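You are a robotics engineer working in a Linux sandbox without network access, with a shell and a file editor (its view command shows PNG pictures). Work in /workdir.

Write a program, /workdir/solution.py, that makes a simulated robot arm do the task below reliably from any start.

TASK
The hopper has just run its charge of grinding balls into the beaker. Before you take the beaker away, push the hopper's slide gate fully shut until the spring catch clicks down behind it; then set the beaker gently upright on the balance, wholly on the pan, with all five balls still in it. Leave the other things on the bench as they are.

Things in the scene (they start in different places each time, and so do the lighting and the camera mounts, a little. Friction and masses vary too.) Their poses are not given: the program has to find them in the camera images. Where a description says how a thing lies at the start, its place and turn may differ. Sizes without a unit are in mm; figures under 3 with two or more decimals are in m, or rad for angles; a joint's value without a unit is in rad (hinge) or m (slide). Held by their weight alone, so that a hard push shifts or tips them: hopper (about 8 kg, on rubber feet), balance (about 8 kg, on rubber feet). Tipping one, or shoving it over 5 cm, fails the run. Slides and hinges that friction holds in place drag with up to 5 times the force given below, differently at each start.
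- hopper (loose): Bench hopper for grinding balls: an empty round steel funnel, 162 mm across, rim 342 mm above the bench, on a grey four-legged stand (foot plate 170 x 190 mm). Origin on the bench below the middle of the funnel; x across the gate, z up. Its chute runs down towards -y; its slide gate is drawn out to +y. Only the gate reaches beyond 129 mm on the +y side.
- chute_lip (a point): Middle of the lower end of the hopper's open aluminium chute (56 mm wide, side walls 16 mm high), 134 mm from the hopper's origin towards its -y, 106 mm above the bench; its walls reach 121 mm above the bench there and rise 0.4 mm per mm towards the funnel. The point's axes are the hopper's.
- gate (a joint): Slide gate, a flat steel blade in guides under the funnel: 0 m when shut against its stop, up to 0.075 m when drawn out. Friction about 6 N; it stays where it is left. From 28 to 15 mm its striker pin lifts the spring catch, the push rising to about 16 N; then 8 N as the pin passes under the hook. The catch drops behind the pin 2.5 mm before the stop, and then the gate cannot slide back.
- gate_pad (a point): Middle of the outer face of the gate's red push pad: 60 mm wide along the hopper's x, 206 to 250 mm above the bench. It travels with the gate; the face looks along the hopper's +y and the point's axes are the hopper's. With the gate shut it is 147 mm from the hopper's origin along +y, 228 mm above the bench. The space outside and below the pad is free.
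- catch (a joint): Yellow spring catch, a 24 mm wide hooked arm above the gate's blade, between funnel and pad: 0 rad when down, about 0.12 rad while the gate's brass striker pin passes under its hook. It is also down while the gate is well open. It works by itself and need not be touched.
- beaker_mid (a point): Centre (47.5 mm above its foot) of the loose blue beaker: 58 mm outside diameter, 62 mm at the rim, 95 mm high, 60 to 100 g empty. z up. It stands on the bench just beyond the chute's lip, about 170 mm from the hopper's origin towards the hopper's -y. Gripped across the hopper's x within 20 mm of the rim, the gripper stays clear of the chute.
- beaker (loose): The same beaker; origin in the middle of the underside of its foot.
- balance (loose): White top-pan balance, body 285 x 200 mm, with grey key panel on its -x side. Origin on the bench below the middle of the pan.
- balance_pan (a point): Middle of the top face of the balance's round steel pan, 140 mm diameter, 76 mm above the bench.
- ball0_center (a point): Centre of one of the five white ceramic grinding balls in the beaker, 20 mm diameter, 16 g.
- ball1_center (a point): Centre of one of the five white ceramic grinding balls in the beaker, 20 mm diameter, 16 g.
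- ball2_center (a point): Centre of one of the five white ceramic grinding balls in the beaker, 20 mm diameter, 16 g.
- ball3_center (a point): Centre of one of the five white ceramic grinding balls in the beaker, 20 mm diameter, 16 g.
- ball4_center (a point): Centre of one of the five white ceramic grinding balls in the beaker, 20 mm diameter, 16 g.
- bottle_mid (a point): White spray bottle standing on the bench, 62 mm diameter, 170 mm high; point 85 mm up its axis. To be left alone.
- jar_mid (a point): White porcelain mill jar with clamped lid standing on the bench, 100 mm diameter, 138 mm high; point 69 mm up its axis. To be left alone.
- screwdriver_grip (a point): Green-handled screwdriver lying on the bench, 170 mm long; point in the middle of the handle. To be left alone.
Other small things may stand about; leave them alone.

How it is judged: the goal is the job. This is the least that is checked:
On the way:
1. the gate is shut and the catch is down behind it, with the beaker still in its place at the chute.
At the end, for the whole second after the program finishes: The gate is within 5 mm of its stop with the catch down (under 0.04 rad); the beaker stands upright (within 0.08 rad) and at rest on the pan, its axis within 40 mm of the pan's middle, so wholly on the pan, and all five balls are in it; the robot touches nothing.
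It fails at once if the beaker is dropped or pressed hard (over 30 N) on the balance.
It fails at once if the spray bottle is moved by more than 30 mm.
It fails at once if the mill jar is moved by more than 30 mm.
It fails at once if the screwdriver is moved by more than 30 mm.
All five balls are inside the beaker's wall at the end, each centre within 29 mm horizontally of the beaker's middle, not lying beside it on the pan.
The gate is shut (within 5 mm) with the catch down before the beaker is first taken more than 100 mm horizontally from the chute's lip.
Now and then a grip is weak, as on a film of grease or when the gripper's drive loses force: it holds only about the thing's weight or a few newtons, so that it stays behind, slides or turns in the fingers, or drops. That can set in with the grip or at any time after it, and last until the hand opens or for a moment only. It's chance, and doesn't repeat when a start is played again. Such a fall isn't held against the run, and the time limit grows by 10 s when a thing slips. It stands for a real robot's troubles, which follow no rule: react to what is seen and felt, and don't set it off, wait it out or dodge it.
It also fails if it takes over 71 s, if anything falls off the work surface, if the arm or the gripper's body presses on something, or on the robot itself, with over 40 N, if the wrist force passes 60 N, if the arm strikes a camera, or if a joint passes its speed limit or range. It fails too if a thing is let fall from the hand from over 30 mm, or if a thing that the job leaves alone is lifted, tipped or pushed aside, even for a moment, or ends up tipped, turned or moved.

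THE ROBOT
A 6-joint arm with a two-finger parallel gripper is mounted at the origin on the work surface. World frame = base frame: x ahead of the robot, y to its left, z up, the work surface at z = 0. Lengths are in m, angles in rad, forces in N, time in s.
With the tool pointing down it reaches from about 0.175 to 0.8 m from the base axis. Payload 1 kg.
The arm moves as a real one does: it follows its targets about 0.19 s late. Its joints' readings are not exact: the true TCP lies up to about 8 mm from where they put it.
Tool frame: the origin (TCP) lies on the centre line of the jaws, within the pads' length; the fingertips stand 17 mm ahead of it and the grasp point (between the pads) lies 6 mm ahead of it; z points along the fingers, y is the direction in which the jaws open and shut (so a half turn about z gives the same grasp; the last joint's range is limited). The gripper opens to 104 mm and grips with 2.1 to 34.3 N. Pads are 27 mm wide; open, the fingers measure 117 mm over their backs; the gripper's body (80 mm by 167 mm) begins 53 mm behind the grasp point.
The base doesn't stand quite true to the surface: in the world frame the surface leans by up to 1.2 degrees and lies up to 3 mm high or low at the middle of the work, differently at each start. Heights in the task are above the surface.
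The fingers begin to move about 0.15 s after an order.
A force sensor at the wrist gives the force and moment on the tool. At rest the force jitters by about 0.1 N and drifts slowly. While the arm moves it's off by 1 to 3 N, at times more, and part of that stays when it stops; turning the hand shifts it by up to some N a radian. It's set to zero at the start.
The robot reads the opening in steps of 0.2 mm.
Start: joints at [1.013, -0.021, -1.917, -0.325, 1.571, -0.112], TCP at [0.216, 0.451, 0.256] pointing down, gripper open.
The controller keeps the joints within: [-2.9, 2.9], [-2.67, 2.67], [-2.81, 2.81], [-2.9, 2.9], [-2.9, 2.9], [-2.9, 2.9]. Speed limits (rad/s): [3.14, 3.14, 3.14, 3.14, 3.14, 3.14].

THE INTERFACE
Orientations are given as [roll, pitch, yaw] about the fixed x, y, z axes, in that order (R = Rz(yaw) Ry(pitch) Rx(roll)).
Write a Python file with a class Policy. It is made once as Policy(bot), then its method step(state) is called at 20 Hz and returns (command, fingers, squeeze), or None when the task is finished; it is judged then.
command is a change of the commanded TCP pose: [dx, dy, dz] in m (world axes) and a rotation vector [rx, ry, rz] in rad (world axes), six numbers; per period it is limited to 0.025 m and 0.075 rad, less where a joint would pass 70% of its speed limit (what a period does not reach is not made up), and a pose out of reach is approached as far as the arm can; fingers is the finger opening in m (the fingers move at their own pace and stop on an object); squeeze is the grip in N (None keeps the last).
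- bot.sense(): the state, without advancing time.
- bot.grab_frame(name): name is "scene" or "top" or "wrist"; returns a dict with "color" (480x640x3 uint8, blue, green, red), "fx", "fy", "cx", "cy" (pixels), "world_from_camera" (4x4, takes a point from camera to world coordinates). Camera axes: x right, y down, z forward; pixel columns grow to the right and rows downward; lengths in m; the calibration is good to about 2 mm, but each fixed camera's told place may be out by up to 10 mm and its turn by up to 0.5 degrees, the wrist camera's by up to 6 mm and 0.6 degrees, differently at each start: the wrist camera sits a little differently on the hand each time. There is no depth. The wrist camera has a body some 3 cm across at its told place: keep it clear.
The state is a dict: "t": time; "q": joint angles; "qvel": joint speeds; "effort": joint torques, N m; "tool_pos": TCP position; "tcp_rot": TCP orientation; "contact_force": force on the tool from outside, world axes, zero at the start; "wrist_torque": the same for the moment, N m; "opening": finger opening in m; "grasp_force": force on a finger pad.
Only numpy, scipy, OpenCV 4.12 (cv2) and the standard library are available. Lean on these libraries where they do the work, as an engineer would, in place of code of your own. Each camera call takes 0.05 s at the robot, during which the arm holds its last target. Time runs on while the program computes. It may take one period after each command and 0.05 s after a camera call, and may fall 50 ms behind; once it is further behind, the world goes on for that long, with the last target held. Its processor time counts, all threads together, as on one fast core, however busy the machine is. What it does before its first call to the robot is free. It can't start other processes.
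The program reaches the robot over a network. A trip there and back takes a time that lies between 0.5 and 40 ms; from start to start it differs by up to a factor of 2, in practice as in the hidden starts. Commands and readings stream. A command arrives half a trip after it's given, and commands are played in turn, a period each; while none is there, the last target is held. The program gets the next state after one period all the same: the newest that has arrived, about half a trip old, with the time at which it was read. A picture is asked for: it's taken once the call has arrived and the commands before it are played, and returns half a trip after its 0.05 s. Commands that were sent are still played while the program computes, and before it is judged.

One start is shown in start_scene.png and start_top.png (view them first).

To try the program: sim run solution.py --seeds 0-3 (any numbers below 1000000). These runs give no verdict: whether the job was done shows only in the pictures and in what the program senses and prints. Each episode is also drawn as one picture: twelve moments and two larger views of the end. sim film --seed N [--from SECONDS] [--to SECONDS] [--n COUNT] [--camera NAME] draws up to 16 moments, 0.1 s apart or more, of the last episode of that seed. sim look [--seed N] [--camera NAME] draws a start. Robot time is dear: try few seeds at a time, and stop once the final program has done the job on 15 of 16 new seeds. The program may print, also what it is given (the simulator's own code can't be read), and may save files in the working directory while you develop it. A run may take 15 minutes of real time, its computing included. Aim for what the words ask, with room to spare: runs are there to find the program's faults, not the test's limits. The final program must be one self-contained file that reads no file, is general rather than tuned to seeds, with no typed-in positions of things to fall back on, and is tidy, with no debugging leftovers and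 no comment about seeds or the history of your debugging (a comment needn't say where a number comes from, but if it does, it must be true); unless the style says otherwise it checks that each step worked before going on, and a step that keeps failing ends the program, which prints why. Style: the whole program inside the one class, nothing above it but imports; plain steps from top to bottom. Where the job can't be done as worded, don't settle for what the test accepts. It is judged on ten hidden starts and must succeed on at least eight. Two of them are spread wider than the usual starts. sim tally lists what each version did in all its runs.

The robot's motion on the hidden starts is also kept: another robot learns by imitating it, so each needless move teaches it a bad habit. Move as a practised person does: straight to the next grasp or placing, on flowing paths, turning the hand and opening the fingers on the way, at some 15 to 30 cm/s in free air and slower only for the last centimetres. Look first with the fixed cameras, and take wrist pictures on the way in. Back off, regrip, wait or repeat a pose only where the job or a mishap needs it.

View /workdir/start_scene.png

View /workdir/start_top.png

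```bash
cd /workdir; ls -la; sim --help; sim run --help; sim look --help; sim film --help; nproc; python3 -c "import cv2,scipy;print(cv2.__version__,scipy.__version__)"
```

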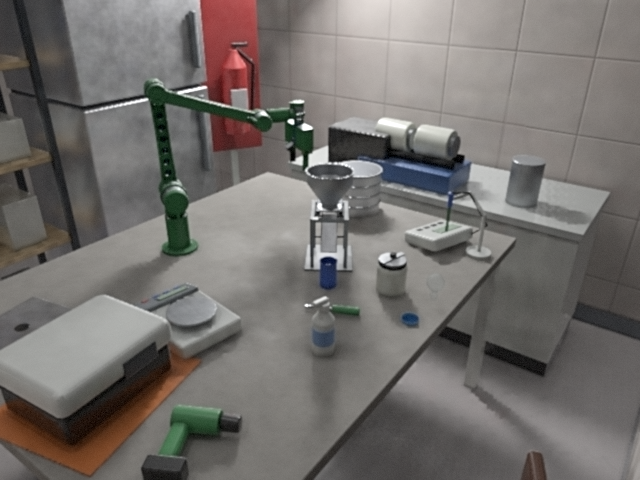

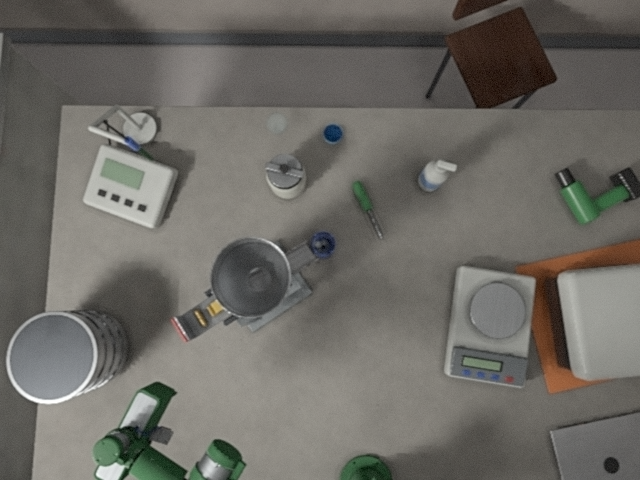

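```text
total 816
drwxr-xr-x  3 agent agent   4096 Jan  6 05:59 .
drwxr-xr-x 23 root  root    4096 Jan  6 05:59 ..
drwxr-xr-x  2 agent agent   4096 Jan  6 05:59 pics
-rw-r--r--  1 agent agent 394056 Jan  1  1970 start_scene.png
-rw-r--r--  1 agent agent 423632 Jan  1  1970 start_top.png
usage: sim [-h] {run,look,film,tally} ...

positional arguments:
  {run,look,film,tally}

options:
  -h, --help            show this help message and exit
usage: sim run [-h] [--seeds SEEDS] [--film] program

positional arguments:
  program

options:
  -h, --help     show this help message and exit
  --seeds SEEDS
  --film
usage: sim look [-h] [--seed SEED] [--camera CAMERA]

options:
  -h, --help       show this help message and exit
  --seed SEED
  --camera CAMERA
usage: sim film [-h] [--seed SEED] [--from START] [--to STOP] [--n N]
                [--camera CAMERA]

options:
  -h, --help       show this help message and exit
  --seed SEED
  --from START
  --to STOP
  --n N
  --camera CAMERA
4
4.12.0 1.16.1
```

```bash
cd /workdir; mkdir -p d; cat > cap.py <<'E'
import numpy as np, cv2, pickle, time, os
class Policy:
    def __init__(s,bot):
        s.bot=bot
    def step(s,st):
        f={n:s.bot.grab_frame(n) for n in ("scene","top","wrist")}
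        k="%d"%(int(f['top']['color'].astype(np.int64).sum())%1000000)
        pickle.dump((f,st),open(f"/workdir/d/cap_{k}.pkl","wb"))
        np.set_printoptions(precision=4,suppress=True)
        print("KEY",k)
        print(st)
        for n in f: print(n,f[n]['fx'],f[n]['fy'],f[n]['cx'],f[n]['cy'],f[n]['world_from_camera'])
        return None
E
time sim run cap.py --seeds 0-1; ls d pics
```

```text
seed 0: ran (1.47 s)
  peaks (forces smoothed over 0.04 s; joint_speed as a share of its limit): {'wrist_N': 0.01, 'joint_speed': 0.0}
  printed:
    KEY 728366
    {'t': 0.0, 'q': array([ 1.0153, -0.0206, -1.9203, -0.3202,  1.5724, -0.1119]), 'qvel': array([ 0.0005, -0.0004, -0.0009, -0.0006, -0.0019,  0.0003]), 'effort': array([ -0.0329, -10.5978,   9.1104,  -1.8192,  -0.0112,   0.0028]), 'tool_pos': array([0.2133, 0.45  , 0.2528]), 'tcp_rot': array([-3.139 ,  0.0085,  1.1271]), 'contact_force': array([0., 0., 0.]), 'wrist_torque': array([-0.    , -0.0006,  0.0004]), 'grasp_force': 0.0, 'opening': 0.10374}
    scene 530.228621406014 530.228621406014 326.3017486898502 250.35296612379176 [[ 0.8177  0.2723 -0.5071  1.4663]
     [ 0.5755 -0.3756  0.7264 -1.129 ]
     [ 0.0074 -0.8859 -0.4639  0.9338]
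     [ 0.      0.      0.      1.    ]]
    top 481.47383591830345 481.47383591830345 330.0509873371193 236.58700974469843 [[-0.0102 -0.9869  0.1611  0.447 ]
     [-0.9999  0.0116  0.0078  0.06  ]
     [-0.0096 -0.161  -0.9869  1.2808]
     [ 0.      0.      0.      1.    ]]
    wrist 383.2887666900996 383.2887666900996 319.4797364999981 238.56925073884435 [[ 0.9029 -0.4142 -0.1146  0.235 ]
     [-0.4298 -0.8718 -0.2351  0.5157]
     [-0.0025  0.2615 -0.9652  0.382 ]
     [ 0.      0.      0.      1.    ]]
seed 1: ran (1.47 s)
  peaks (forces smoothed over 0.04 s; joint_speed as a share of its limit): {'wrist_N': 0.01, 'joint_speed': 0.0}
  printed:
    KEY 311557
    {'t': 0.0, 'q': array([ 1.0154, -0.0192, -1.9166, -0.3201,  1.5726, -0.1117]), 'qvel': array([-0.    ,  0.0001, -0.0009, -0.0005,  0.002 ,  0.0006]), 'effort': array([-0.1769, -8.3949, 10.2136, -1.8687, -0.0269,  0.0064]), 'tool_pos': array([0.2139, 0.451 , 0.254 ]), 'tcp_rot': array([-3.1391,  0.0063,  1.1271]), 'contact_force': array([0., 0., 0.]), 'wrist_torque': array([0.0068, 0.0046, 0.0026]), 'grasp_force': 0.0, 'opening': 0.10374}
    scene 530.228621406014 530.228621406014 326.3017486898502 250.35296612379176 [[ 0.8196  0.2517 -0.5147  1.4853]
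     [ 0.5729 -0.3676  0.7325 -1.1378]
     [-0.0048 -0.8953 -0.4455  0.8896]
     [ 0.      0.      0.      1.    ]]
    top 481.47383591830345 481.47383591830345 330.0509873371193 236.58700974469843 [[-0.0199 -0.9879  0.154   0.4456]
     [-0.9998  0.0204  0.0022  0.0877]
     [-0.0053 -0.1539 -0.9881  1.2991]
     [ 0.      0.      0.      1.    ]]
    wrist 383.2887666900996 383.2887666900996 319.4797364999981 238.56925073884435 [[ 0.9029 -0.4145 -0.1136  0.2354]
     [-0.4298 -0.8723 -0.2333  0.5165]
     [-0.0024  0.2594 -0.9658  0.3833]
     [ 0.      0.      0.      1.    ]]
2 run
d:
cap_311557.pkl
cap_728366.pkl

pics:

real	0m10.915s
user	0m0.053s
sys	0m0.027s
```

```bash
cd /workdir; mv d/cap_728366.pkl d/s0.pkl; mv d/cap_311557.pkl d/s1.pkl; sim run cap.py --seeds 2-23 > o.txt; python3 - <<'E'
import re,os,pickle,cv2,numpy as np
t=open('o.txt').read()
for s,k in re.findall(r'seed (\d+):.*?KEY (\d+)',t,re.S): os.rename(f'd/cap_{k}.pkl',f'd/s{s}.pkl')
for cam in ('top','scene'):
  for b in range(2):
    ims=[pickle.load(open(f'd/s{i}.pkl','rb'))[0][cam]['color'] for i in range(b*12,b*12+12)]
    cv2.imwrite(f'd/m_{cam}{b}.png',np.vstack([np.hstack(ims[i*3:i*3+3]) for i in range(4)]))
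E
ls . pics; sim look --seed 0 --camera wrist
```

View /workdir/d/m_top0.png

View /workdir/d/m_top1.png

View /workdir/d/m_scene0.png

```text
.:
cap.py
d
o.txt
pics
start_scene.png
start_top.png

pics:
picture: /workdir/pics/look_1.png
```

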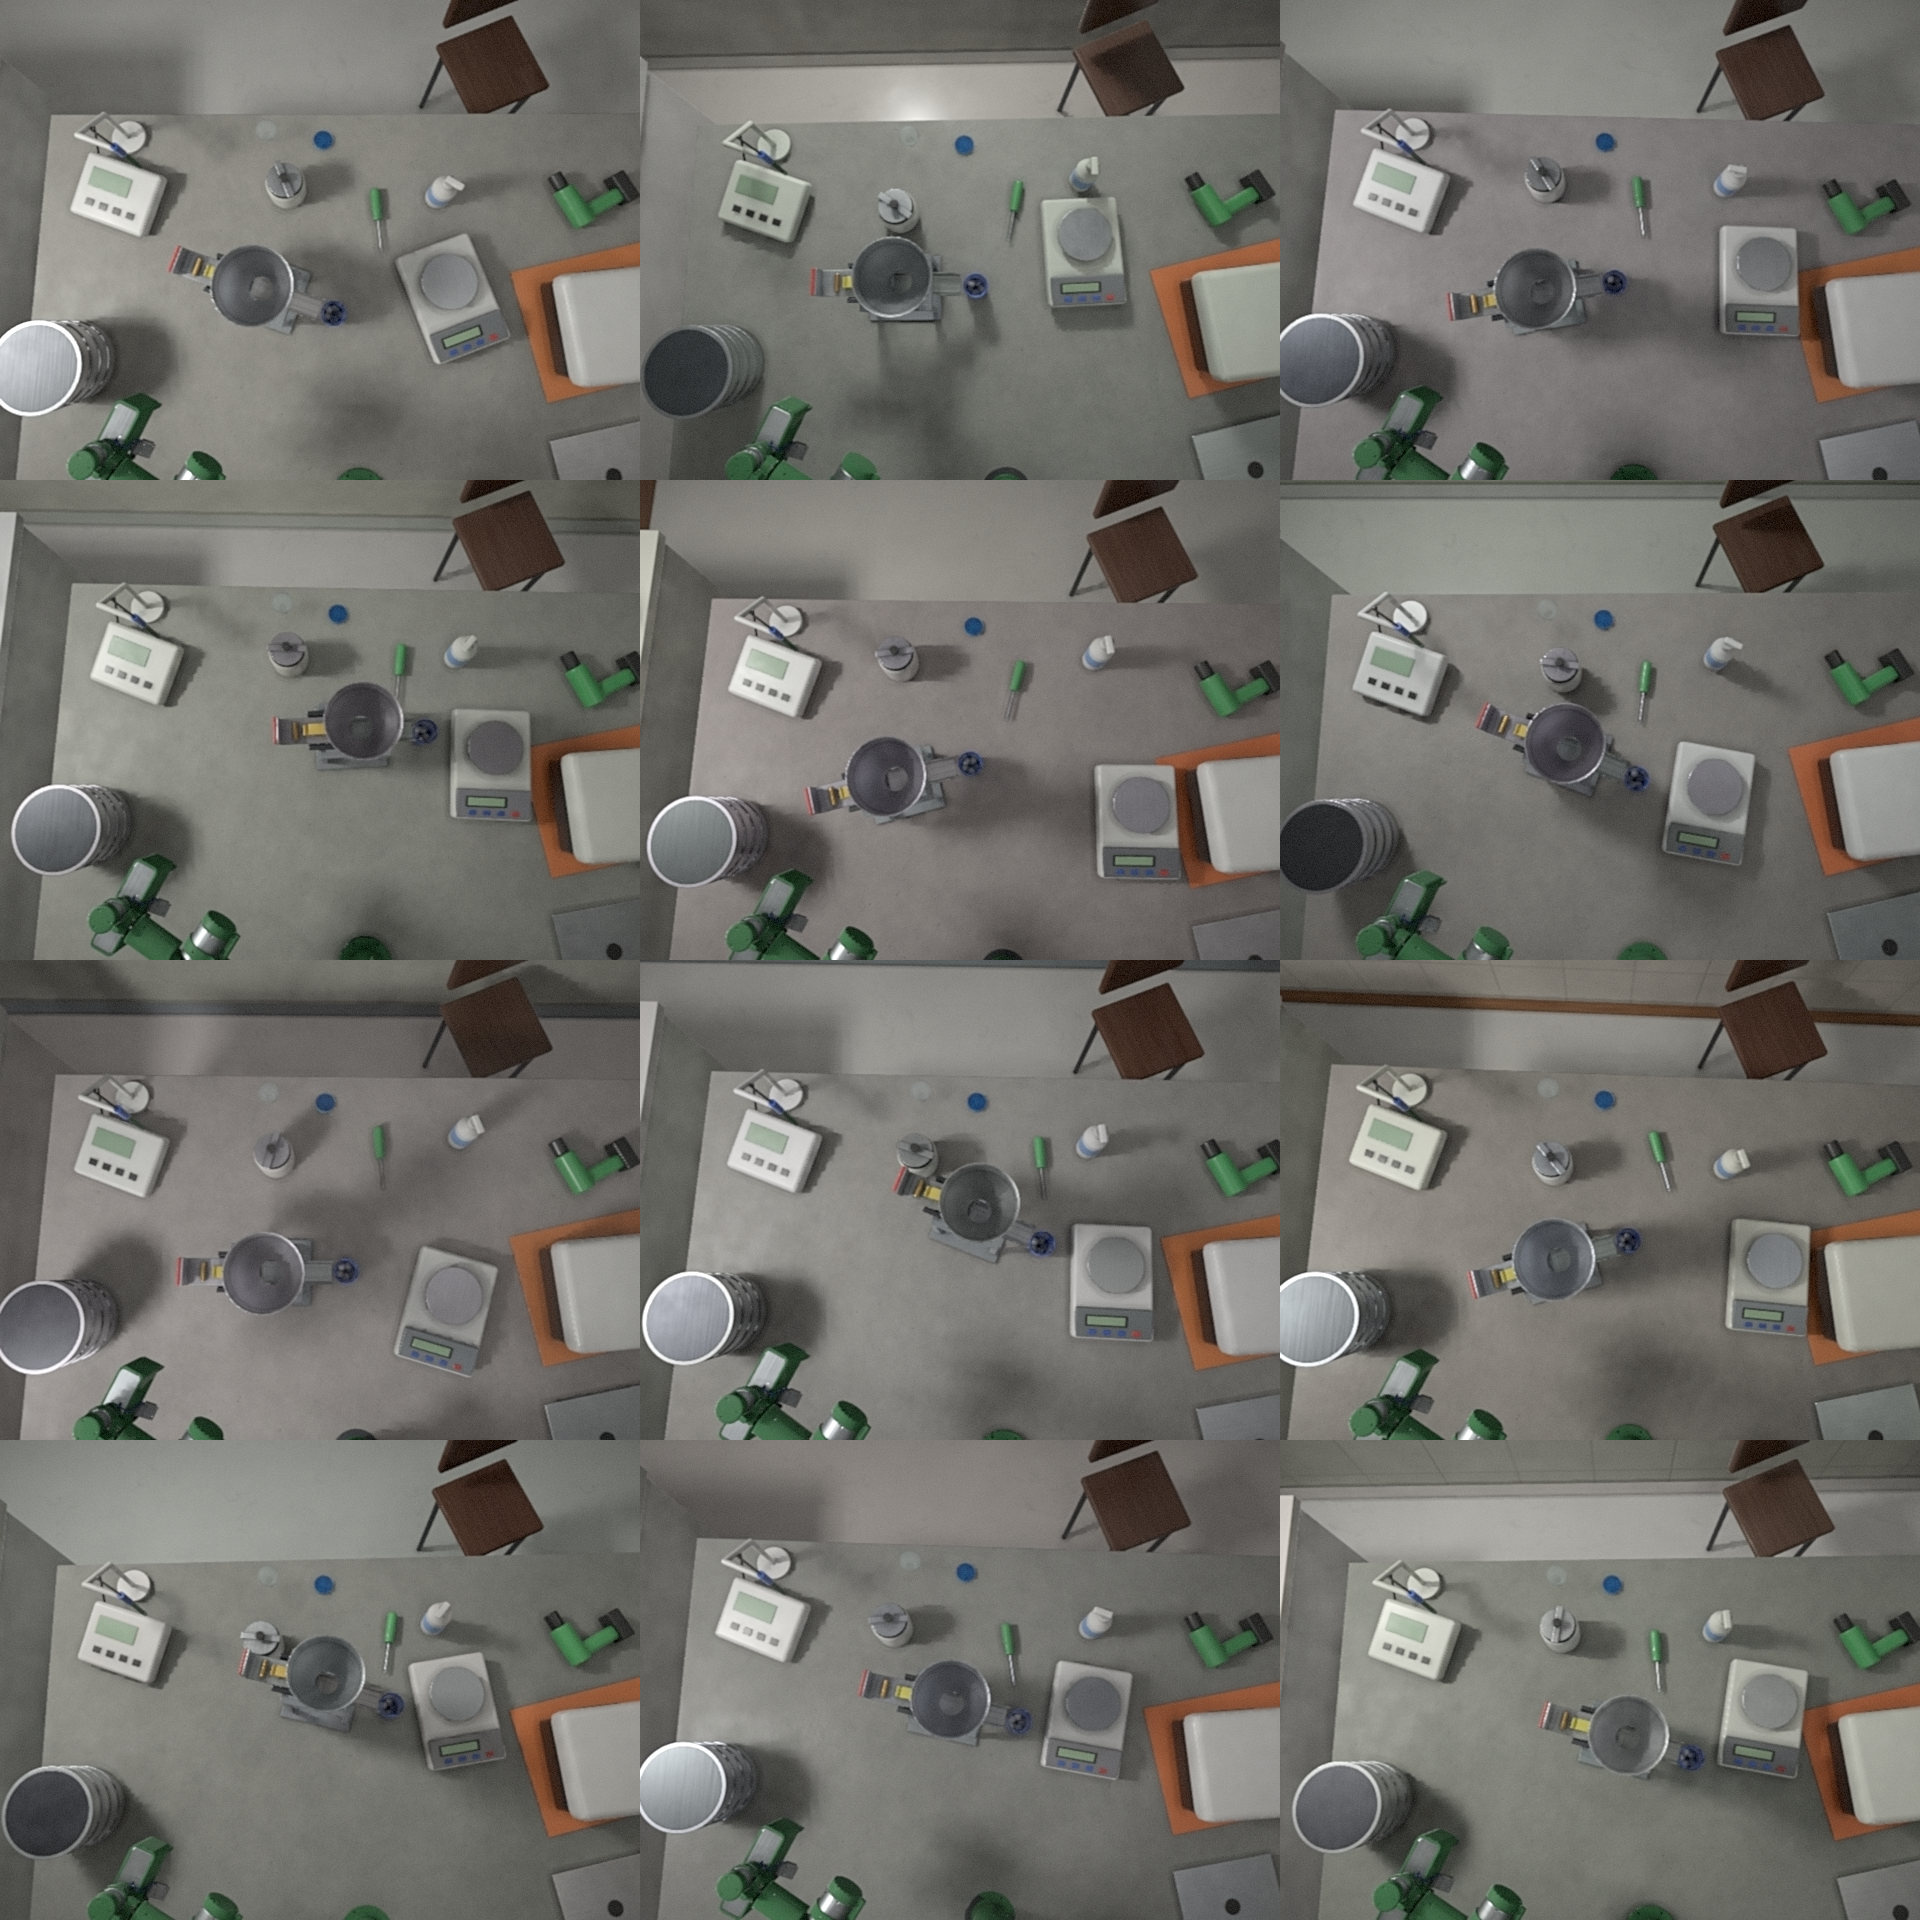

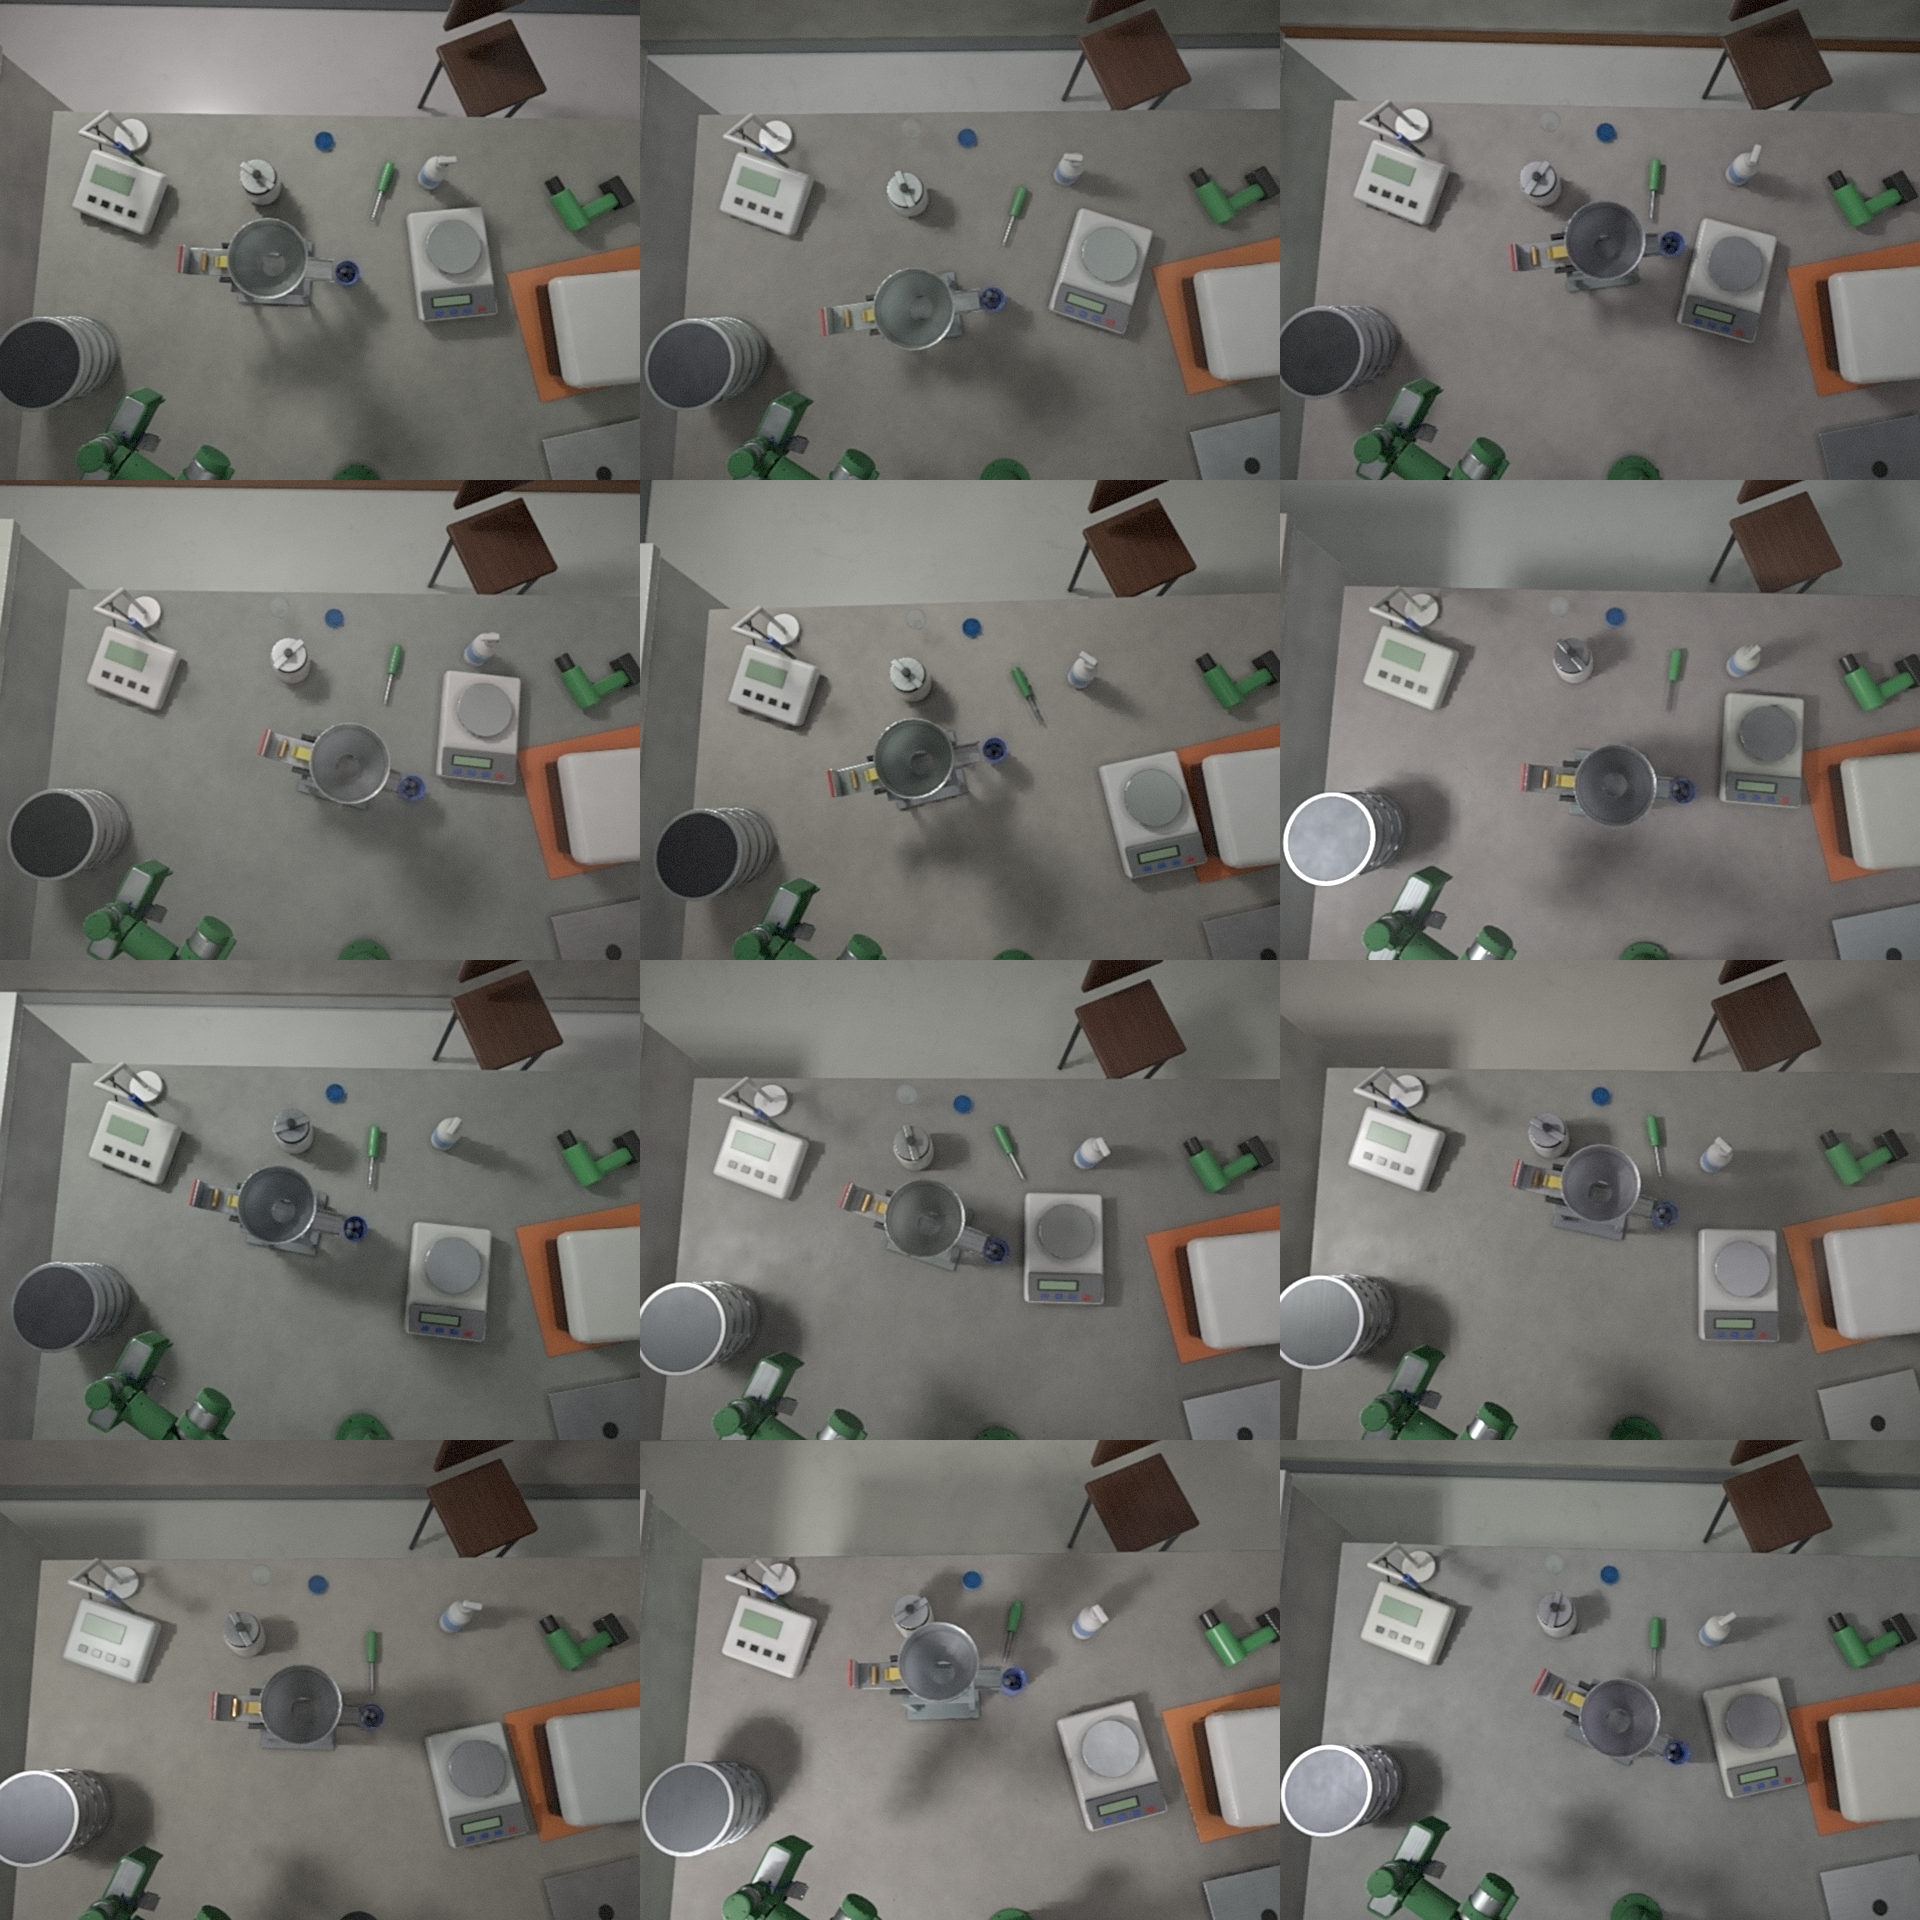

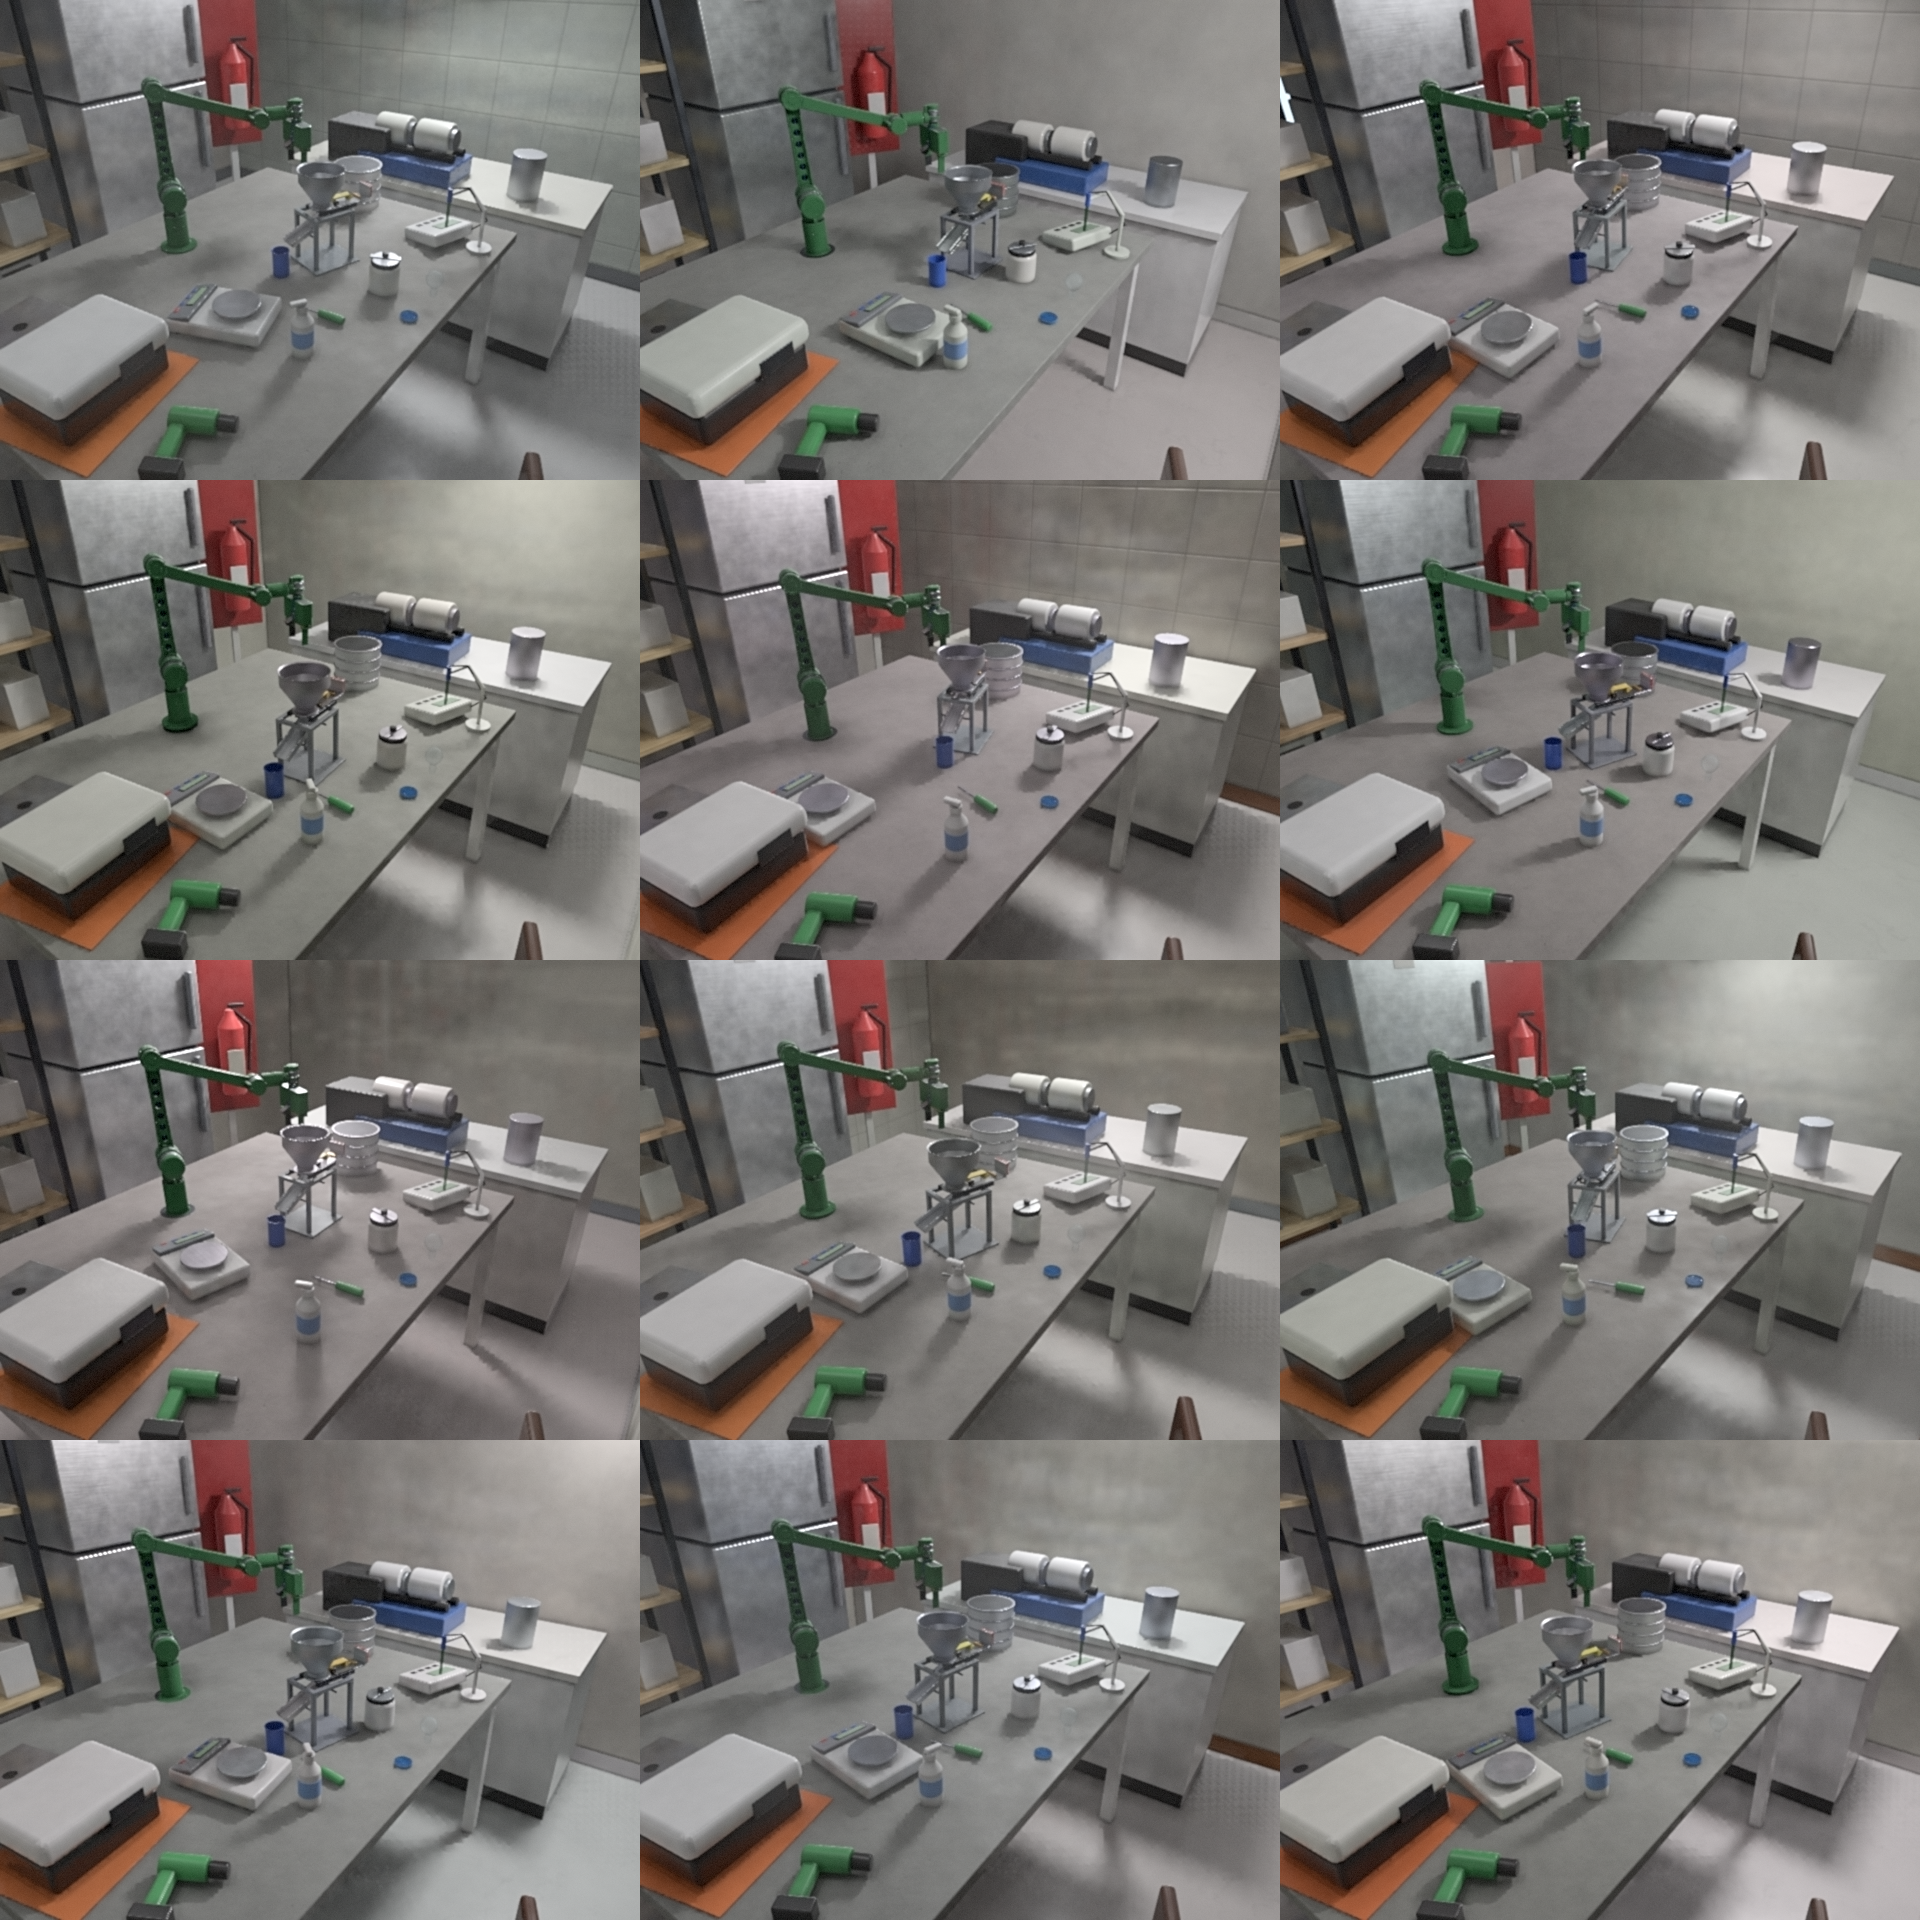

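```bash
cd /workdir; python3 - <<'E'
import pickle,cv2,numpy as np
from scipy.spatial.transform import Rotation as R
np.set_printoptions(precision=4,suppress=True)
f,st=pickle.load(open('d/s5.pkl','rb'))
a=cv2.resize(f['top']['color'][200:400,180:490],None,fx=4,fy=4,interpolation=cv2.INTER_CUBIC)
b=cv2.resize(f['scene']['color'][60:330,120:430],None,fx=4,fy=4,interpolation=cv2.INTER_CUBIC)
cv2.imwrite('d/z.png',np.vstack([a,b]))
for i in range(4):
  f,st=pickle.load(open(f'd/s{i}.pkl','rb'))
  T=np.eye(4);T[:3,:3]=R.from_euler('xyz',st['tcp_rot']).as_matrix();T[:3,3]=st['tool_pos']
  print(np.linalg.inv(T)@f['wrist']['world_from_camera'], f['wrist'].keys())
E
```

View /workdir/d/z.png

View /workdir/pics/look_1.png

```text
[[-0.0006 -0.9674 -0.2534  0.0676]
 [ 1.     -0.0006 -0.     -0.0089]
 [-0.0001 -0.2534  0.9674 -0.1297]
 [ 0.      0.      0.      1.    ]] dict_keys(['color', 'fx', 'fy', 'cx', 'cy', 'world_from_camera'])
[[-0.0005 -0.9674 -0.2534  0.0676]
 [ 1.     -0.0005 -0.     -0.0089]
 [-0.0001 -0.2534  0.9674 -0.1297]
 [ 0.      0.      0.      1.    ]] dict_keys(['color', 'fx', 'fy', 'cx', 'cy', 'world_from_camera'])
[[-0.0005 -0.9674 -0.2533  0.0676]
 [ 1.     -0.0006 -0.     -0.0089]
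 [-0.0001 -0.2533  0.9674 -0.1297]
 [ 0.      0.      0.      1.    ]] dict_keys(['color', 'fx', 'fy', 'cx', 'cy', 'world_from_camera'])
[[-0.0005 -0.9674 -0.2531  0.0676]
 [ 1.     -0.0006  0.     -0.0089]
 [-0.0001 -0.2531  0.9674 -0.1298]
 [ 0.      0.      0.      1.    ]] dict_keys(['color', 'fx', 'fy', 'cx', 'cy', 'world_from_camera'])
```

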